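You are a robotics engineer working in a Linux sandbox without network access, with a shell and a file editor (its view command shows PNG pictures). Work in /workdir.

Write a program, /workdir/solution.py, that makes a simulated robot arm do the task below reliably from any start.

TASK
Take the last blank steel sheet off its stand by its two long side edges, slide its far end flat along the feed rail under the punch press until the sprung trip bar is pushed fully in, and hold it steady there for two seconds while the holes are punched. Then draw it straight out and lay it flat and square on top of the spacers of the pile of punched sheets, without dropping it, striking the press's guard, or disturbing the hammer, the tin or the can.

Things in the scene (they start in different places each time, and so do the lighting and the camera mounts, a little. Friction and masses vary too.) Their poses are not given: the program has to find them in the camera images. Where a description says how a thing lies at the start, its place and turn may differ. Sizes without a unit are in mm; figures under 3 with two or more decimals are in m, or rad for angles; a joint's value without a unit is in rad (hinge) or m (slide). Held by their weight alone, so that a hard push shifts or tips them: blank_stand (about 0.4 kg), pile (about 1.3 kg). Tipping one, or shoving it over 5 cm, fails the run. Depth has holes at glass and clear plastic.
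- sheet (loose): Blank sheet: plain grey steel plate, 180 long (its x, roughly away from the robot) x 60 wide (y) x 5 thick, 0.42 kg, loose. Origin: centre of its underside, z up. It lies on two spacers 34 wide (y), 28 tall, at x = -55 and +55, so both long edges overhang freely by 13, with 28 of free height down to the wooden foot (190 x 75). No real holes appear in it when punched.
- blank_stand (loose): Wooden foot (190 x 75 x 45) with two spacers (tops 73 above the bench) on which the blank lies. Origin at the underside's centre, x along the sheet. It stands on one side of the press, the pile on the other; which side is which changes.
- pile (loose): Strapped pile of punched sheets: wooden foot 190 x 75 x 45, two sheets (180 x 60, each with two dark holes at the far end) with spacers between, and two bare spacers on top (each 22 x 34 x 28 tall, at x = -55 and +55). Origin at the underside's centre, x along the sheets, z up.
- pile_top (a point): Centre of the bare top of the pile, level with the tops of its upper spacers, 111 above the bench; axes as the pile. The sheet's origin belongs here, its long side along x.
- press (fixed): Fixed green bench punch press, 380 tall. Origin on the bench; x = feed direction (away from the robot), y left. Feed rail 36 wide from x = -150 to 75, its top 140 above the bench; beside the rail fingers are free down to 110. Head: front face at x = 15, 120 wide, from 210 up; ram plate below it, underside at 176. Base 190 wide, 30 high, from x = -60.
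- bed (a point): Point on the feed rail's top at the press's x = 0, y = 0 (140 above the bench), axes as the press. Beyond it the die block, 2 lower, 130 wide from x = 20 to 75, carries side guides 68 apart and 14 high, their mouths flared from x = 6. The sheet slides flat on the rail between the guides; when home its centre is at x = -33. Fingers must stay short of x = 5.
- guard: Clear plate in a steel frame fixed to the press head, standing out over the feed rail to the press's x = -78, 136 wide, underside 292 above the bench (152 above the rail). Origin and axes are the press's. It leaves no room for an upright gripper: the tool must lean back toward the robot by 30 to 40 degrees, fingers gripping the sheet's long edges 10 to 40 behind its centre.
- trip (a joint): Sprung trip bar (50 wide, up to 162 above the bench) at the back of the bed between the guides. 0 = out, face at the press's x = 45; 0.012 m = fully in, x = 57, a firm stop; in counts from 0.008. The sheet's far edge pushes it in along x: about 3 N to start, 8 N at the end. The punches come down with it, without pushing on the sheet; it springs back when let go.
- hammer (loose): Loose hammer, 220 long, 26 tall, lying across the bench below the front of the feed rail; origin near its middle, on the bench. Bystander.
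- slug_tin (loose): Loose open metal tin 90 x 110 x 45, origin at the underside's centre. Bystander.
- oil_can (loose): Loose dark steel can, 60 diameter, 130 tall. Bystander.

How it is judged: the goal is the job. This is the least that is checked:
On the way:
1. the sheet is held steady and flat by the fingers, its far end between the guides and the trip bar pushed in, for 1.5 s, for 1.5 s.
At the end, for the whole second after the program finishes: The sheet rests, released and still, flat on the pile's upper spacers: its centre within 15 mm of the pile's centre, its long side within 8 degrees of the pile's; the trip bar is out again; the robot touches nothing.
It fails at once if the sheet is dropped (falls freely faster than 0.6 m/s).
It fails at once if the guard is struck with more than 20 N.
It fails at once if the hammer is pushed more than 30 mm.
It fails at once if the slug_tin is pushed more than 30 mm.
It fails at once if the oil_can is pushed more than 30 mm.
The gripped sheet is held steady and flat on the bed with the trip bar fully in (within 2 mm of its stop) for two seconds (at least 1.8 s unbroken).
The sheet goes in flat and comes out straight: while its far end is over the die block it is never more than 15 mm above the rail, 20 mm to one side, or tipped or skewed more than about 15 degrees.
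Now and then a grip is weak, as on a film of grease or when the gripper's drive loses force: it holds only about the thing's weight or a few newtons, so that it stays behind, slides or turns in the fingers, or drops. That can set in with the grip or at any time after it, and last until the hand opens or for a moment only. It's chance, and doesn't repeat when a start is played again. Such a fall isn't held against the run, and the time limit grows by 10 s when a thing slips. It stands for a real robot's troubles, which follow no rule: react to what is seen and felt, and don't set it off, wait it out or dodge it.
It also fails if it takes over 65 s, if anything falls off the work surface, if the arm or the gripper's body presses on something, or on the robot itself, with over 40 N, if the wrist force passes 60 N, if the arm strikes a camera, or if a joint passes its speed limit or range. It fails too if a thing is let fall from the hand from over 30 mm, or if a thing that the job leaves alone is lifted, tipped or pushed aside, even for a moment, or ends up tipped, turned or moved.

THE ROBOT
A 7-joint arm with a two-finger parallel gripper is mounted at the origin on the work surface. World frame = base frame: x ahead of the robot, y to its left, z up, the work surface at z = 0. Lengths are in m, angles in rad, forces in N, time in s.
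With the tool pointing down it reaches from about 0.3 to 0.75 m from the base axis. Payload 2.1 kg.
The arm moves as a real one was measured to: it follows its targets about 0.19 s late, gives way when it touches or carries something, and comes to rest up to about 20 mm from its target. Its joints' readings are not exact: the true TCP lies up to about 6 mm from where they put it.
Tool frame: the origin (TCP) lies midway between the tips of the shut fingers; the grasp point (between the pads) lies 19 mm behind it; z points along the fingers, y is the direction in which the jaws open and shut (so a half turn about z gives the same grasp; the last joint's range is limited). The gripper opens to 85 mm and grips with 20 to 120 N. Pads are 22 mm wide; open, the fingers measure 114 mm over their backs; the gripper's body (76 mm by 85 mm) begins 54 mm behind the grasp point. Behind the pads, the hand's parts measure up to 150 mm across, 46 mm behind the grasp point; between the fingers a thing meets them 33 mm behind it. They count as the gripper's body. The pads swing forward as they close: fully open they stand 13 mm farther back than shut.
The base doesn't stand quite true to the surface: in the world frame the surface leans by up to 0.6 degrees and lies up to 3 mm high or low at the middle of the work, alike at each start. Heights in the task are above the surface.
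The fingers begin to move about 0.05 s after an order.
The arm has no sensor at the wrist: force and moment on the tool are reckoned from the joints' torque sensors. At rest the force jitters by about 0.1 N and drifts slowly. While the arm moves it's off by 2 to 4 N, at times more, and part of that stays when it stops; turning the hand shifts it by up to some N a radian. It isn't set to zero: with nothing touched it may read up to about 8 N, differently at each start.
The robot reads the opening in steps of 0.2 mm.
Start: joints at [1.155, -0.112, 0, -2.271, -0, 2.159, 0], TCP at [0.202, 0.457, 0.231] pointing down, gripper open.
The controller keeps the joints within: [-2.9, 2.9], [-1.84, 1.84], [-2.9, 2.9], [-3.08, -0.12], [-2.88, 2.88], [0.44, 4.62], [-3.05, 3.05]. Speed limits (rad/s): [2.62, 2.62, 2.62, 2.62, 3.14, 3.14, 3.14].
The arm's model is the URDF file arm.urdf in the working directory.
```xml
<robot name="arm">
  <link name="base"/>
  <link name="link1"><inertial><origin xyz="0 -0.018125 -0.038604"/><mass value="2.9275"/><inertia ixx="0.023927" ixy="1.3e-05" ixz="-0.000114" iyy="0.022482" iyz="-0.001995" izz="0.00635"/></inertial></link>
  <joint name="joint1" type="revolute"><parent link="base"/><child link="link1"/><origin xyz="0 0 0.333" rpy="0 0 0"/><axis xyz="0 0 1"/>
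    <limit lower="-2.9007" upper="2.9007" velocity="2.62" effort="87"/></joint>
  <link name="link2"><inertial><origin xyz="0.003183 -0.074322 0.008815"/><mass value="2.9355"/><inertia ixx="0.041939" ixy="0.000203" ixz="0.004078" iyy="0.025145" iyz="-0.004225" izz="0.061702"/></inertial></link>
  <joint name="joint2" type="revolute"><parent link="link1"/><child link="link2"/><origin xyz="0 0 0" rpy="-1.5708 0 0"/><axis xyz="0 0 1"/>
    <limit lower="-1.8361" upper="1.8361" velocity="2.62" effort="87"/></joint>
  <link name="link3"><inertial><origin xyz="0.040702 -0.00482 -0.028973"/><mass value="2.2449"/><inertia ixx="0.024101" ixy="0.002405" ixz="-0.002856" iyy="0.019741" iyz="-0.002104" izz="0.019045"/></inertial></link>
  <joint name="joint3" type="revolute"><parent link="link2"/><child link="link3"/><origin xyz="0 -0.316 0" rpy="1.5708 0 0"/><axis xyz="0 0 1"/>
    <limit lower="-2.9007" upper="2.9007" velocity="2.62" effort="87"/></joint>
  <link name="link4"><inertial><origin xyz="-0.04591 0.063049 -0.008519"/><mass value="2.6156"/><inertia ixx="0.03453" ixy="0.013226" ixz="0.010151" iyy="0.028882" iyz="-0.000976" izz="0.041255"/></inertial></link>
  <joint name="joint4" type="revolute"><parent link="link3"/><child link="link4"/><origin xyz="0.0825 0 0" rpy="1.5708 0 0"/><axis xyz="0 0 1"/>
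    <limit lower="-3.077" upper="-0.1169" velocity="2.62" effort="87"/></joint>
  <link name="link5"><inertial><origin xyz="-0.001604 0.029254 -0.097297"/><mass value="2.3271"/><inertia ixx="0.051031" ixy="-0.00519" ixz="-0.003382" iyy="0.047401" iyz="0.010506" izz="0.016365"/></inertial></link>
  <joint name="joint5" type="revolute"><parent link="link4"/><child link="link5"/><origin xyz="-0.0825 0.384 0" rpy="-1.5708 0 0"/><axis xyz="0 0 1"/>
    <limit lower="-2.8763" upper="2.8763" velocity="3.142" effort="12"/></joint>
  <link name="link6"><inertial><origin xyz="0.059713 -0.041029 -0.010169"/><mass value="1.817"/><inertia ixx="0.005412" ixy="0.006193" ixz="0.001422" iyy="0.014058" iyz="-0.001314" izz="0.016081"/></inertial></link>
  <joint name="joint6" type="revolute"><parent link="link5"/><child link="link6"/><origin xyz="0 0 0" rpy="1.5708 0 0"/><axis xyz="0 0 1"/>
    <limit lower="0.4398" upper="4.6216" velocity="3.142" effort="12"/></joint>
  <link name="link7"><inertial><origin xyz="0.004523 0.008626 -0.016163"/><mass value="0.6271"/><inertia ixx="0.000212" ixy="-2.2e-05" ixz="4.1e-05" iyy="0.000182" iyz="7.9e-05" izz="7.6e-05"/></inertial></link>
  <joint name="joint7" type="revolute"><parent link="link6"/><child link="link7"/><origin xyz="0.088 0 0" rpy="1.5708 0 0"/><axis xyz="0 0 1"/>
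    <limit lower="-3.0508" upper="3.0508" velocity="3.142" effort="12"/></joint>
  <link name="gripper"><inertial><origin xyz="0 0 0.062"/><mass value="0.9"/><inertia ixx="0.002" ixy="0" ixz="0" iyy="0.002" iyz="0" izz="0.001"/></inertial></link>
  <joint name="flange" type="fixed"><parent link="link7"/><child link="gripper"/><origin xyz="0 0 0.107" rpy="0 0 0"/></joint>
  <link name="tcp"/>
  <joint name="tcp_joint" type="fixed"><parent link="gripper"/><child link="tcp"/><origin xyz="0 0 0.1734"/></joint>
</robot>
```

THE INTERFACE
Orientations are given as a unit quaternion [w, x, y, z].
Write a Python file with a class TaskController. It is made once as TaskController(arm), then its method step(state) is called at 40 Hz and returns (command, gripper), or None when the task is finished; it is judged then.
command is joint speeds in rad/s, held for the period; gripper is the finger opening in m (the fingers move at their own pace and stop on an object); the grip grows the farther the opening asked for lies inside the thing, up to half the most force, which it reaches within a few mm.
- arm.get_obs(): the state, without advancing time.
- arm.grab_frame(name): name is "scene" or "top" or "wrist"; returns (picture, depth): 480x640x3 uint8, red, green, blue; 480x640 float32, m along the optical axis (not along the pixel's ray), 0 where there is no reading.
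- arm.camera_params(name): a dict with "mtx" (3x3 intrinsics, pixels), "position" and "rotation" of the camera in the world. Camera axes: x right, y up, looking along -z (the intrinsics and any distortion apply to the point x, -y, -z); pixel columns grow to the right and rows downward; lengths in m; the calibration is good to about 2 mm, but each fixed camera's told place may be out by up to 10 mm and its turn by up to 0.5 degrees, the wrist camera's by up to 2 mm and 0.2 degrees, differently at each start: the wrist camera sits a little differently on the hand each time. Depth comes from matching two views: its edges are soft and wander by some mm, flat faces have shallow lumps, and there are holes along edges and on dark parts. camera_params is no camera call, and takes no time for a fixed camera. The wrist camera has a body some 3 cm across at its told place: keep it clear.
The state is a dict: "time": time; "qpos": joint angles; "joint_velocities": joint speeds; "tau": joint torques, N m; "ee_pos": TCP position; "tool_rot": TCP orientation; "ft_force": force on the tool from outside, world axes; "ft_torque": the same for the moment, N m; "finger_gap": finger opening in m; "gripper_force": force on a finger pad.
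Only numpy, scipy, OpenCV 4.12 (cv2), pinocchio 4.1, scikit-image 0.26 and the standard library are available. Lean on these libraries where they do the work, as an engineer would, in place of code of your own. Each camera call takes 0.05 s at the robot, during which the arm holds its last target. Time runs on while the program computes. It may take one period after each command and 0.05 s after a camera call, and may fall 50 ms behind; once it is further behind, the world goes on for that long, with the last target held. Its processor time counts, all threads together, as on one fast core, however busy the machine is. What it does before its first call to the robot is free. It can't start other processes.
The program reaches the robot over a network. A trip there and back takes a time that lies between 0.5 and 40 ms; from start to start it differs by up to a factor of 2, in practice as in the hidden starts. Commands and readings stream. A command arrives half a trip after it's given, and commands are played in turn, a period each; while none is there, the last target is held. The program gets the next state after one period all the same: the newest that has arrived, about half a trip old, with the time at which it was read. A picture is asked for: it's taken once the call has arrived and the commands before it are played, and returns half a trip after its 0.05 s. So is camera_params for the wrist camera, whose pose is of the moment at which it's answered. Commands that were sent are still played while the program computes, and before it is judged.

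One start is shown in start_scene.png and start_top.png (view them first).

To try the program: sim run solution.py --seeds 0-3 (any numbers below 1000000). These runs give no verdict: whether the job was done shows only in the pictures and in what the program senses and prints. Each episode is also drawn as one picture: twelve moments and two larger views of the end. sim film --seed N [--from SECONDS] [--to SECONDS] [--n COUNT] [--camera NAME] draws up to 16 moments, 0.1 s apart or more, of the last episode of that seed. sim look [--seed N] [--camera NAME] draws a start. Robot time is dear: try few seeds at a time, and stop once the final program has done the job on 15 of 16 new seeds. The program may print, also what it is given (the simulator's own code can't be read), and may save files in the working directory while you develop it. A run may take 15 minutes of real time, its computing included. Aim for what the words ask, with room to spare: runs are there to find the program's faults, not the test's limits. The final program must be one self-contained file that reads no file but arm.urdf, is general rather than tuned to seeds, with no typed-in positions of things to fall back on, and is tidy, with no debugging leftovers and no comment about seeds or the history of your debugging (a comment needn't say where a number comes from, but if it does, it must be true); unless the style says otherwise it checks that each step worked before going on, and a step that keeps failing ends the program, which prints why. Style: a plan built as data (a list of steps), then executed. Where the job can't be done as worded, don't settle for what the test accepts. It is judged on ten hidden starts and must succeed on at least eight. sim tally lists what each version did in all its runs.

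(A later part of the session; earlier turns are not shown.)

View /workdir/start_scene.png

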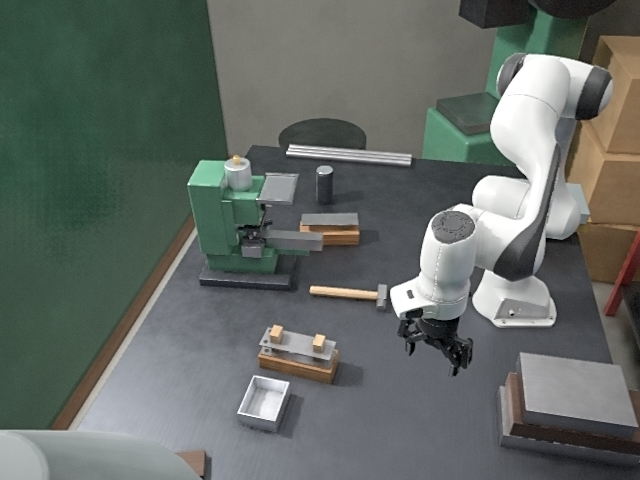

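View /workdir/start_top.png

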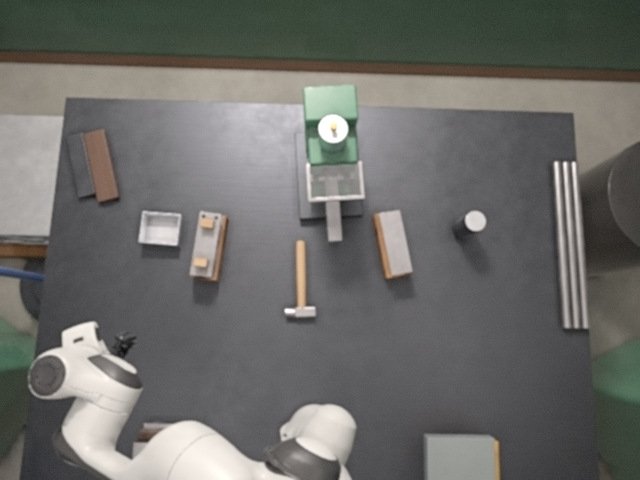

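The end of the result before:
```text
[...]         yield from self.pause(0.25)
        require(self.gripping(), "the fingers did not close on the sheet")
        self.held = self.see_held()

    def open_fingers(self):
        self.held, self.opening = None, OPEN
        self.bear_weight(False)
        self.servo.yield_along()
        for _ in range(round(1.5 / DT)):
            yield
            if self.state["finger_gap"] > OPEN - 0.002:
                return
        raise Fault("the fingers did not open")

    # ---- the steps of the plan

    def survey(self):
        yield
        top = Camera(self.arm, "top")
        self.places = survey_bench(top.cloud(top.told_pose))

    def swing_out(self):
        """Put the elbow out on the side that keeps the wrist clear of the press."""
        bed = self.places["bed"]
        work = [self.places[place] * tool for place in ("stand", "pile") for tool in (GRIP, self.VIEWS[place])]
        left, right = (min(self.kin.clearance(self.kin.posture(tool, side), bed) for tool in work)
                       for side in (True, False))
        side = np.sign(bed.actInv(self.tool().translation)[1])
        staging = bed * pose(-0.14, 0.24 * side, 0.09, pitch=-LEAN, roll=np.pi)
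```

```bash
cd /workdir && sim run solution.py --seeds 304-307
```

```text
seed 304: ran (32.11 s, 0.09 s of it while the program computed)
  peaks (forces smoothed over 0.04 s; joint_speed as a share of its limit): {'wrist_N': 21.23, 'joint_speed': 0.55}
  printed:
    The sheet lies on the pile, 2.4 mm and 0.3 degrees off.
seed 305: ran (30.35 s, 0.12 s of it while the program computed)
  peaks (forces smoothed over 0.04 s; joint_speed as a share of its limit): {'wrist_N': 19.43, 'joint_speed': 0.54}
  printed:
    The sheet lies on the pile, 2.7 mm and 0.0 degrees off.
seed 306: ran (33.67 s)
  peaks (forces smoothed over 0.04 s; joint_speed as a share of its limit): {'wrist_N': 22.03, 'joint_speed': 0.55}
  printed:
    The sheet lies on the pile, 2.1 mm and 0.1 degrees off.
seed 307: ran (46.28 s, 0.17 s of it while the program computed)
  peaks (forces smoothed over 0.04 s; joint_speed as a share of its limit): {'wrist_N': 16.86, 'joint_speed': 0.55}
  printed:
    8.5 s, the sheet is hemmed in
    26.6 s, carry it to the press: the sheet has slid 6 mm and turned 4 degrees in the fingers
    26.9 s, the sheet is over bed
    The sheet lies on the pile, 2.5 mm and 0.1 degrees off.
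seed 304 drawn, picture: /workdir/pics/film_64_304.png
seed 305 drawn, picture: /workdir/pics/film_64_305.png
seed 306 drawn, picture: /workdir/pics/film_64_306.png
seed 307 drawn, picture: /workdir/pics/film_64_307.png
4 run
```

View /workdir/pics/film_64_307.png

```bash
cd /workdir && sim film --seed 307 --from 7 --to 30 --n 16 --camera wrist; sim film --seed 307 --from 0 --to 46 --n 16 --camera top
```

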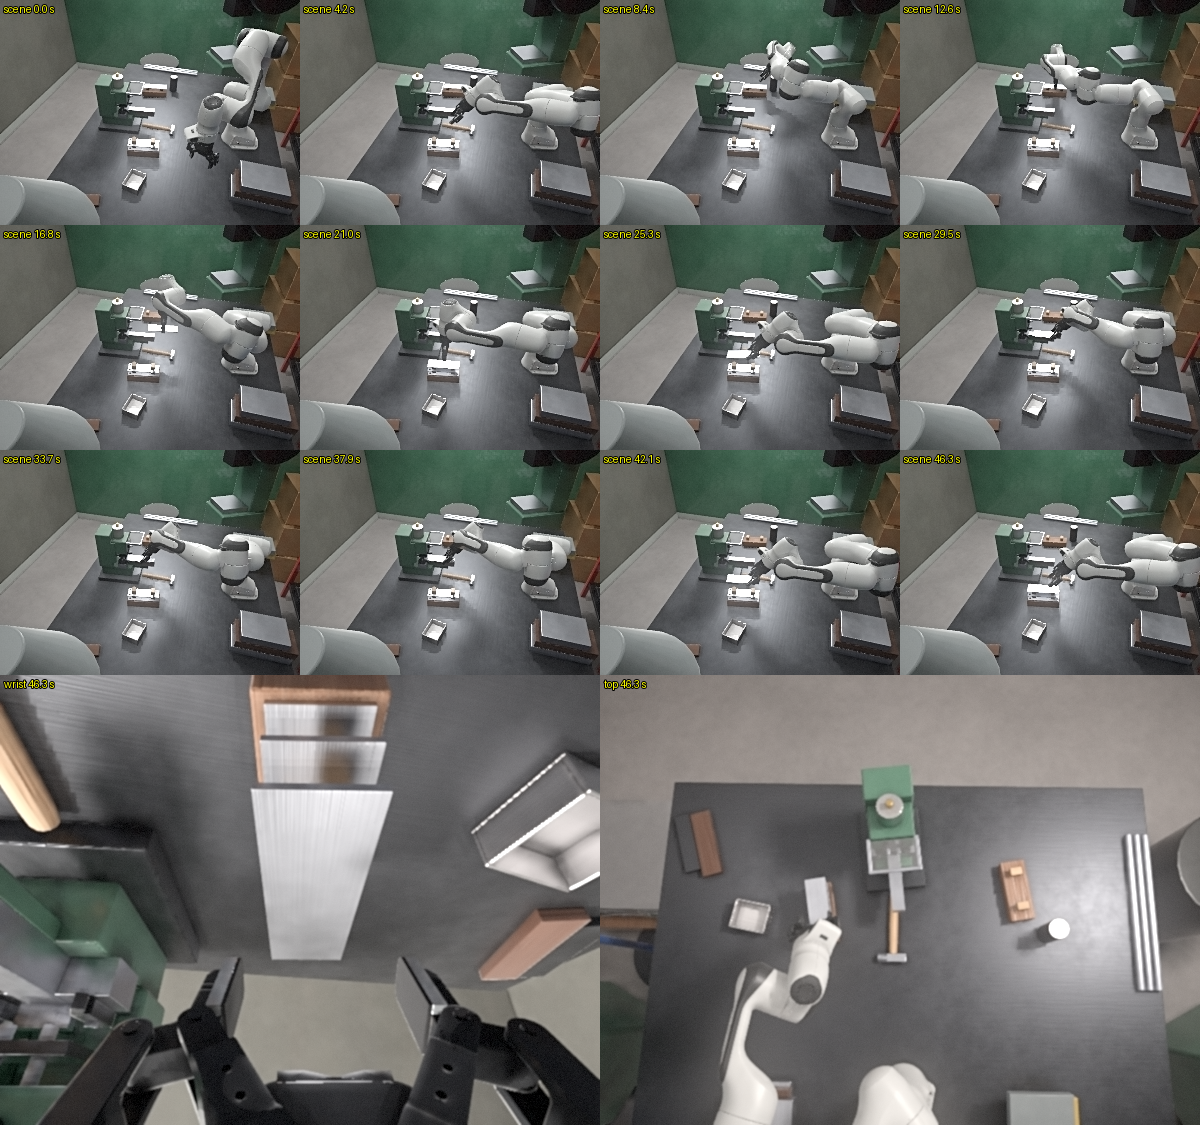

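```text
picture: /workdir/pics/part_4_307.png
picture: /workdir/pics/part_5_307.png
```

View /workdir/pics/part_4_307.png

View /workdir/pics/part_5_307.png

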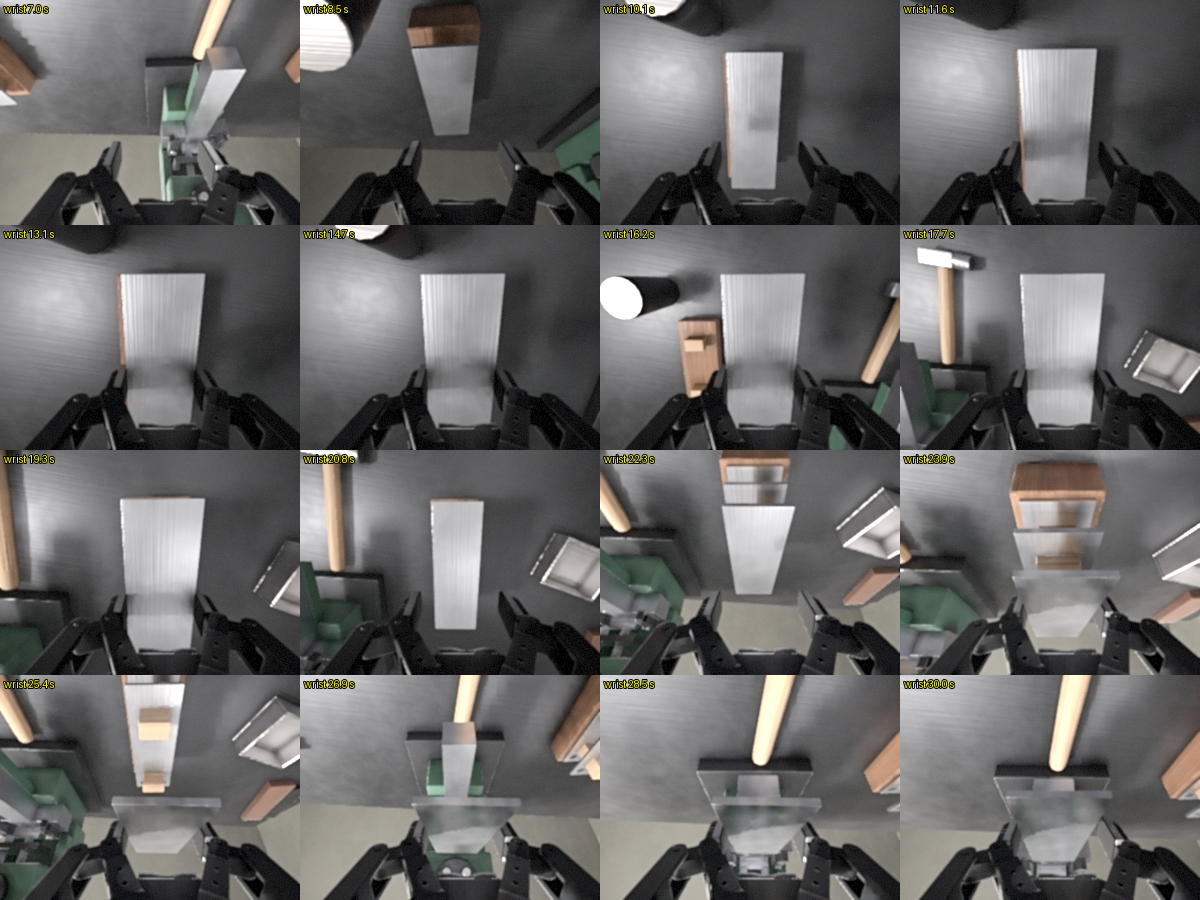

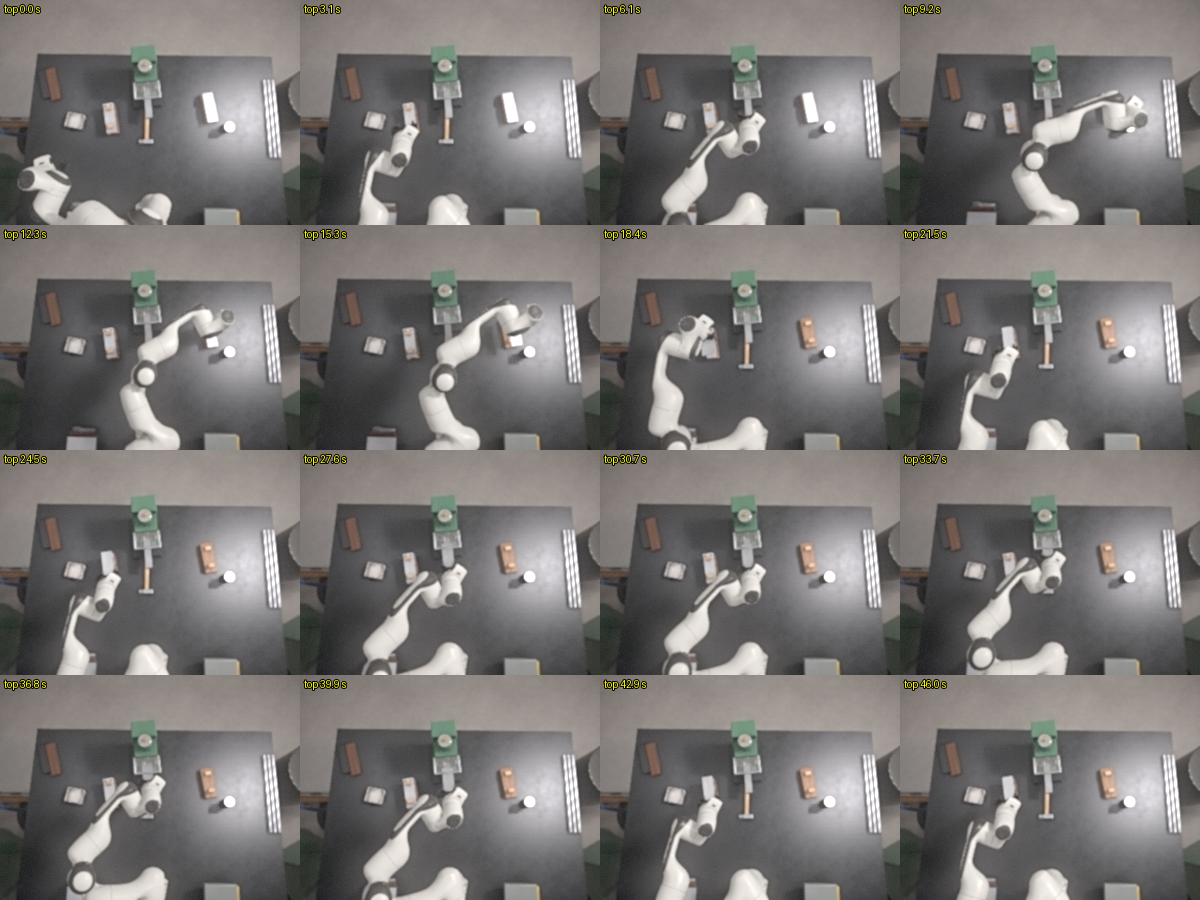

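```bash
cd /workdir && sim run solution.py --seeds 308-311
```

```text
seed 308: ran (32.37 s, 0.24 s of it while the program computed)
  peaks (forces smoothed over 0.04 s; joint_speed as a share of its limit): {'wrist_N': 14.3, 'joint_speed': 0.55}
  printed:
    The sheet lies on the pile, 2.7 mm and 0.2 degrees off.
seed 309: ran (32.32 s, 0.22 s of it while the program computed)
  peaks (forces smoothed over 0.04 s; joint_speed as a share of its limit): {'wrist_N': 21.47, 'joint_speed': 0.54}
  printed:
    The sheet lies on the pile, 2.6 mm and 0.0 degrees off.
seed 310: ran (31.54 s, 0.18 s of it while the program computed)
  peaks (forces smoothed over 0.04 s; joint_speed as a share of its limit): {'wrist_N': 24.1, 'joint_speed': 0.55}
  printed:
    The sheet lies on the pile, 2.6 mm and 0.4 degrees off.
seed 311: ran (33.49 s, 0.27 s of it while the program computed)
  peaks (forces smoothed over 0.04 s; joint_speed as a share of its limit): {'wrist_N': 14.15, 'joint_speed': 0.54}
  printed:
    The sheet lies on the pile, 2.6 mm and 0.1 degrees off.
seed 308 drawn, picture: /workdir/pics/film_68_308.png
seed 309 drawn, picture: /workdir/pics/film_68_309.png
seed 310 drawn, picture: /workdir/pics/film_68_310.png
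seed 311 drawn, picture: /workdir/pics/film_68_311.png
4 run
```

```bash
cd /workdir && sim run solution.py --seeds 312-315
```

```text
seed 312: ran (30.55 s, 0.19 s of it while the program computed)
  peaks (forces smoothed over 0.04 s; joint_speed as a share of its limit): {'wrist_N': 26.09, 'joint_speed': 0.54}
  printed:
    The sheet lies on the pile, 2.1 mm and 0.3 degrees off.
seed 313: ran (30.01 s, 0.23 s of it while the program computed)
  peaks (forces smoothed over 0.04 s; joint_speed as a share of its limit): {'wrist_N': 16.74, 'joint_speed': 0.54}
  printed:
    The sheet lies on the pile, 2.9 mm and 0.1 degrees off.
seed 314: ran (31.48 s, 0.29 s of it while the program computed)
  peaks (forces smoothed over 0.04 s; joint_speed as a share of its limit): {'wrist_N': 18.32, 'joint_speed': 0.54}
  printed:
    The sheet lies on the pile, 2.5 mm and 0.3 degrees off.
seed 315: ran (33.83 s, 0.06 s of it while the program computed)
  peaks (forces smoothed over 0.04 s; joint_speed as a share of its limit): {'wrist_N': 19.9, 'joint_speed': 0.54}
  printed:
    The sheet lies on the pile, 3.0 mm and 0.0 degrees off.
seed 312 drawn, picture: /workdir/pics/film_72_312.png
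seed 313 drawn, picture: /workdir/pics/film_72_313.png
seed 314 drawn, picture: /workdir/pics/film_72_314.png
seed 315 drawn, picture: /workdir/pics/film_72_315.png
4 run
```

```bash
cd /workdir && cat > dev/sheet16.py <<'E'
import cv2, glob, numpy as np
for part,seeds in enumerate((range(300,308),range(308,316))):
    cells=[]
    for s in seeds:
        im=cv2.imread(glob.glob(f'pics/film_*_{s}.png')[0])
        a=im[0:225,0:300][45:215,70:230]; b=im[450:675,900:1200][45:215,70:230]
        a,b=[cv2.resize(x,(282,300),interpolation=cv2.INTER_CUBIC) for x in (a,b)]
        w=cv2.resize(im[675:,100:500],(266,300))
        c=np.hstack([a,b,w]); cv2.putText(c,str(s),(5,20),0,0.7,(0,255,255),2); cells.append(c)
    cv2.imwrite(f'dev/end{part}.png',np.vstack([np.hstack(cells[i:i+2]) for i in range(0,8,2)]))
E
python3 dev/sheet16.py; sim tally | tail -30
```

View /workdir/dev/end0.png

View /workdir/dev/end1.png

```text
versions 1-11: 17 runs
version 12, dev/logged.py: 1 runs, on seeds 7; peak wrist force 18 N, highest fall 0 mm, largest shift of a thing to be left alone 0 mm
version 13, dev/logged.py: 1 runs, on seeds 8; peak wrist force 20 N, highest fall 0 mm, largest shift of a thing to be left alone 0 mm
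version 14, dev/logged.py: 1 runs, on seeds 9; peak wrist force 18 N, highest fall 126 mm, largest shift of a thing to be left alone 0 mm
version 15, dev/logged.py: 1 runs, on seeds 10; peak wrist force 17 N, highest fall 0 mm, largest shift of a thing to be left alone 0 mm
version 16, dev/logged.py: 24 runs, on seeds 11-34; peak wrist force 0 N, highest fall 0 mm, largest shift of a thing to be left alone 0 mm
version 17, dev/logged.py: 2 runs, on seeds 17,102; peak wrist force 22 N, highest fall 0 mm, largest shift of a thing to be left alone 0 mm
version 18, dev/logged.py: 1 runs, on seeds 24; peak wrist force 23 N, highest fall 0 mm, largest shift of a thing to be left alone 0 mm
version 19, dev/logged.py: 1 runs, on seeds 26; peak wrist force 14 N, highest fall 0 mm, largest shift of a thing to be left alone 0 mm
version 20, dev/logged.py: 1 runs, on seeds 28; peak wrist force 29 N, highest fall 62 mm, largest shift of a thing to be left alone 0 mm
version 21, dev/logged.py: 1 runs, on seeds 29; peak wrist force 14 N, highest fall 0 mm, largest shift of a thing to be left alone 0 mm
version 22, dev/logged.py: 5 runs, on seeds 149,163,181,194,230; peak wrist force 0 N, highest fall 0 mm, largest shift of a thing to be left alone 0 mm
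version 23, solution.py as it stands: 16 runs, on seeds 300-315; peak wrist force 26 N, highest fall 0 mm, largest shift of a thing to be left alone 0 mm
```

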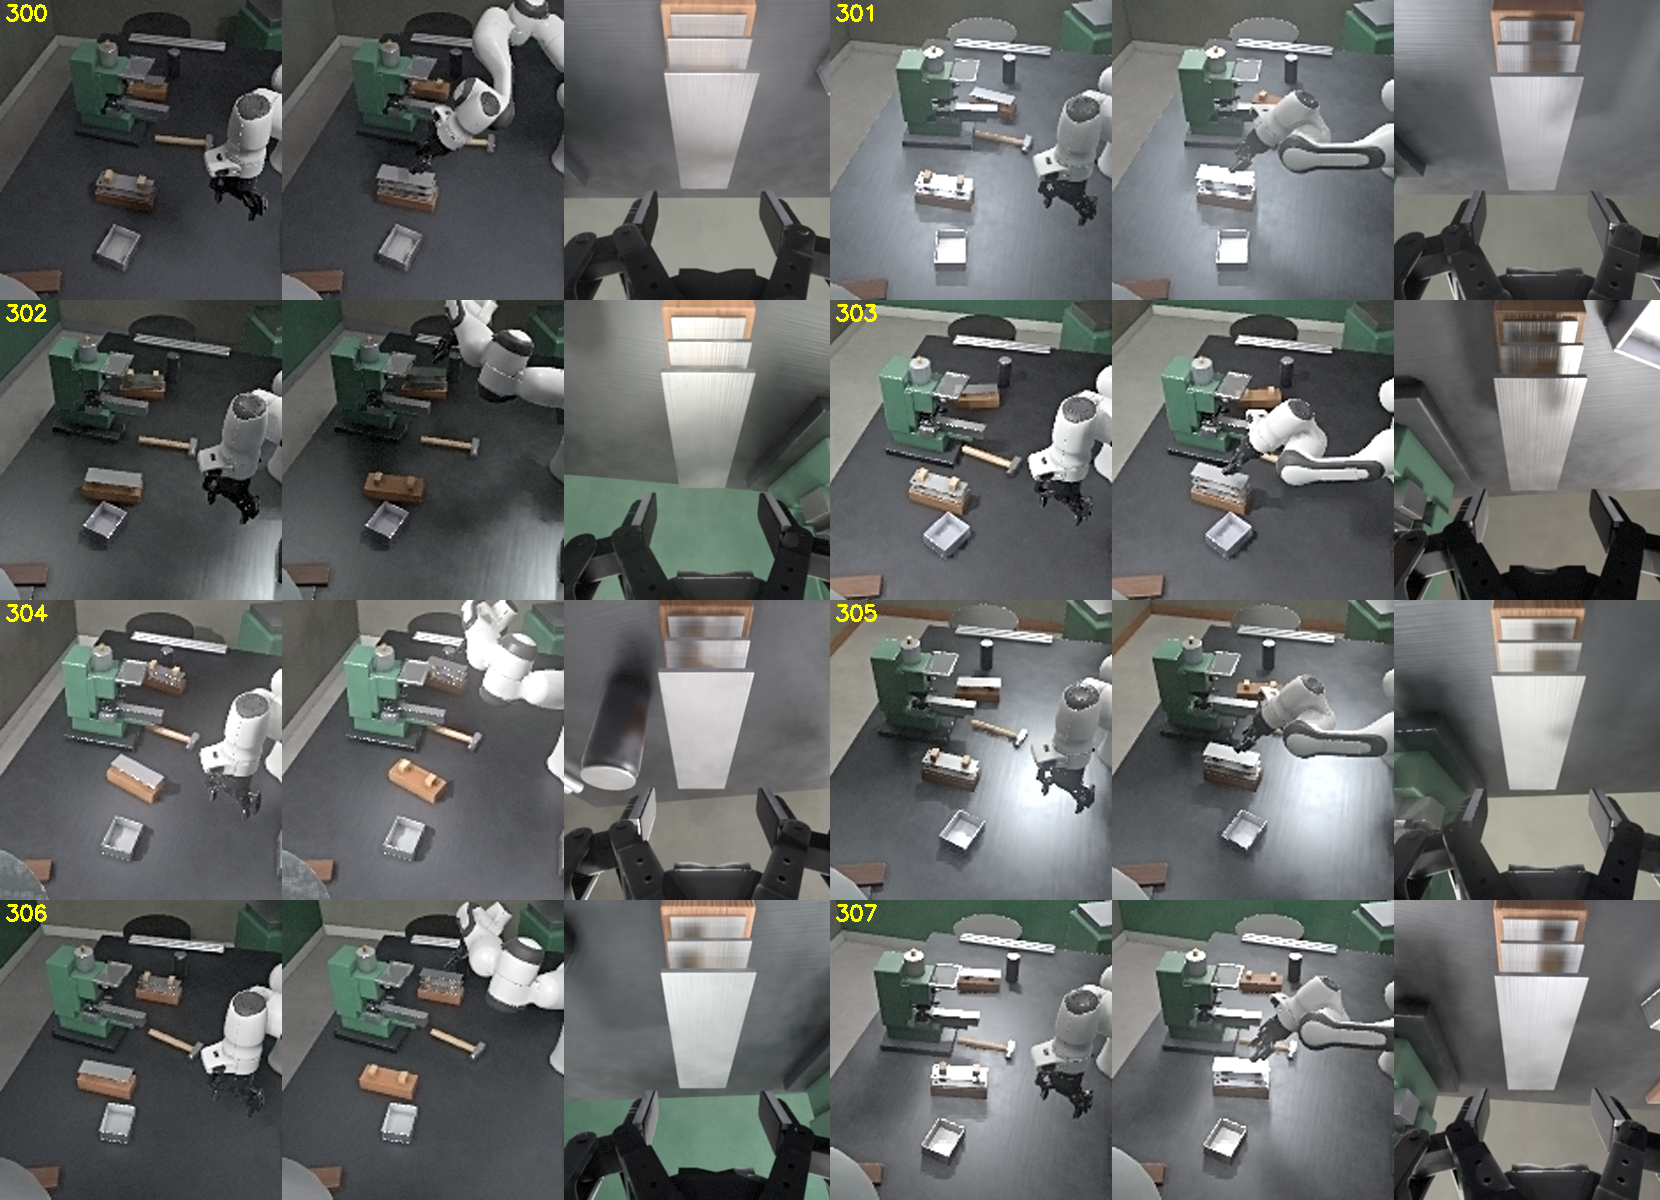

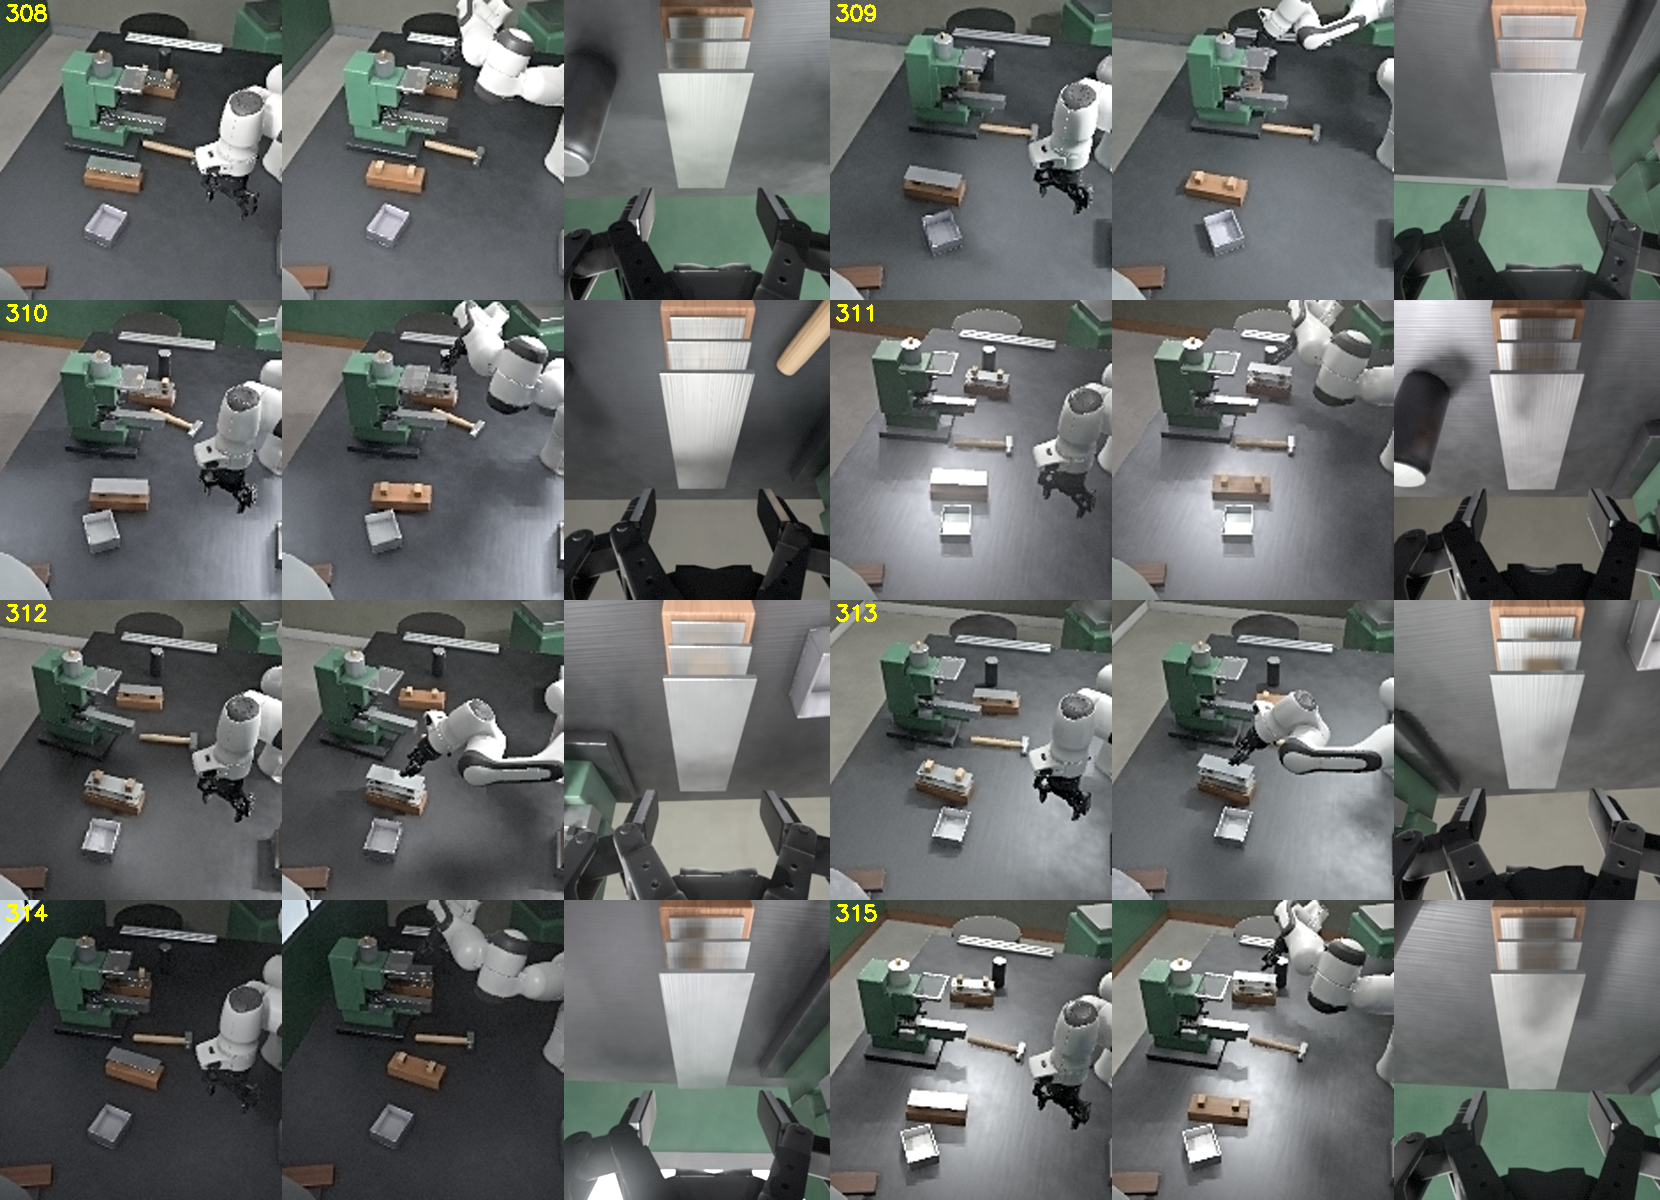

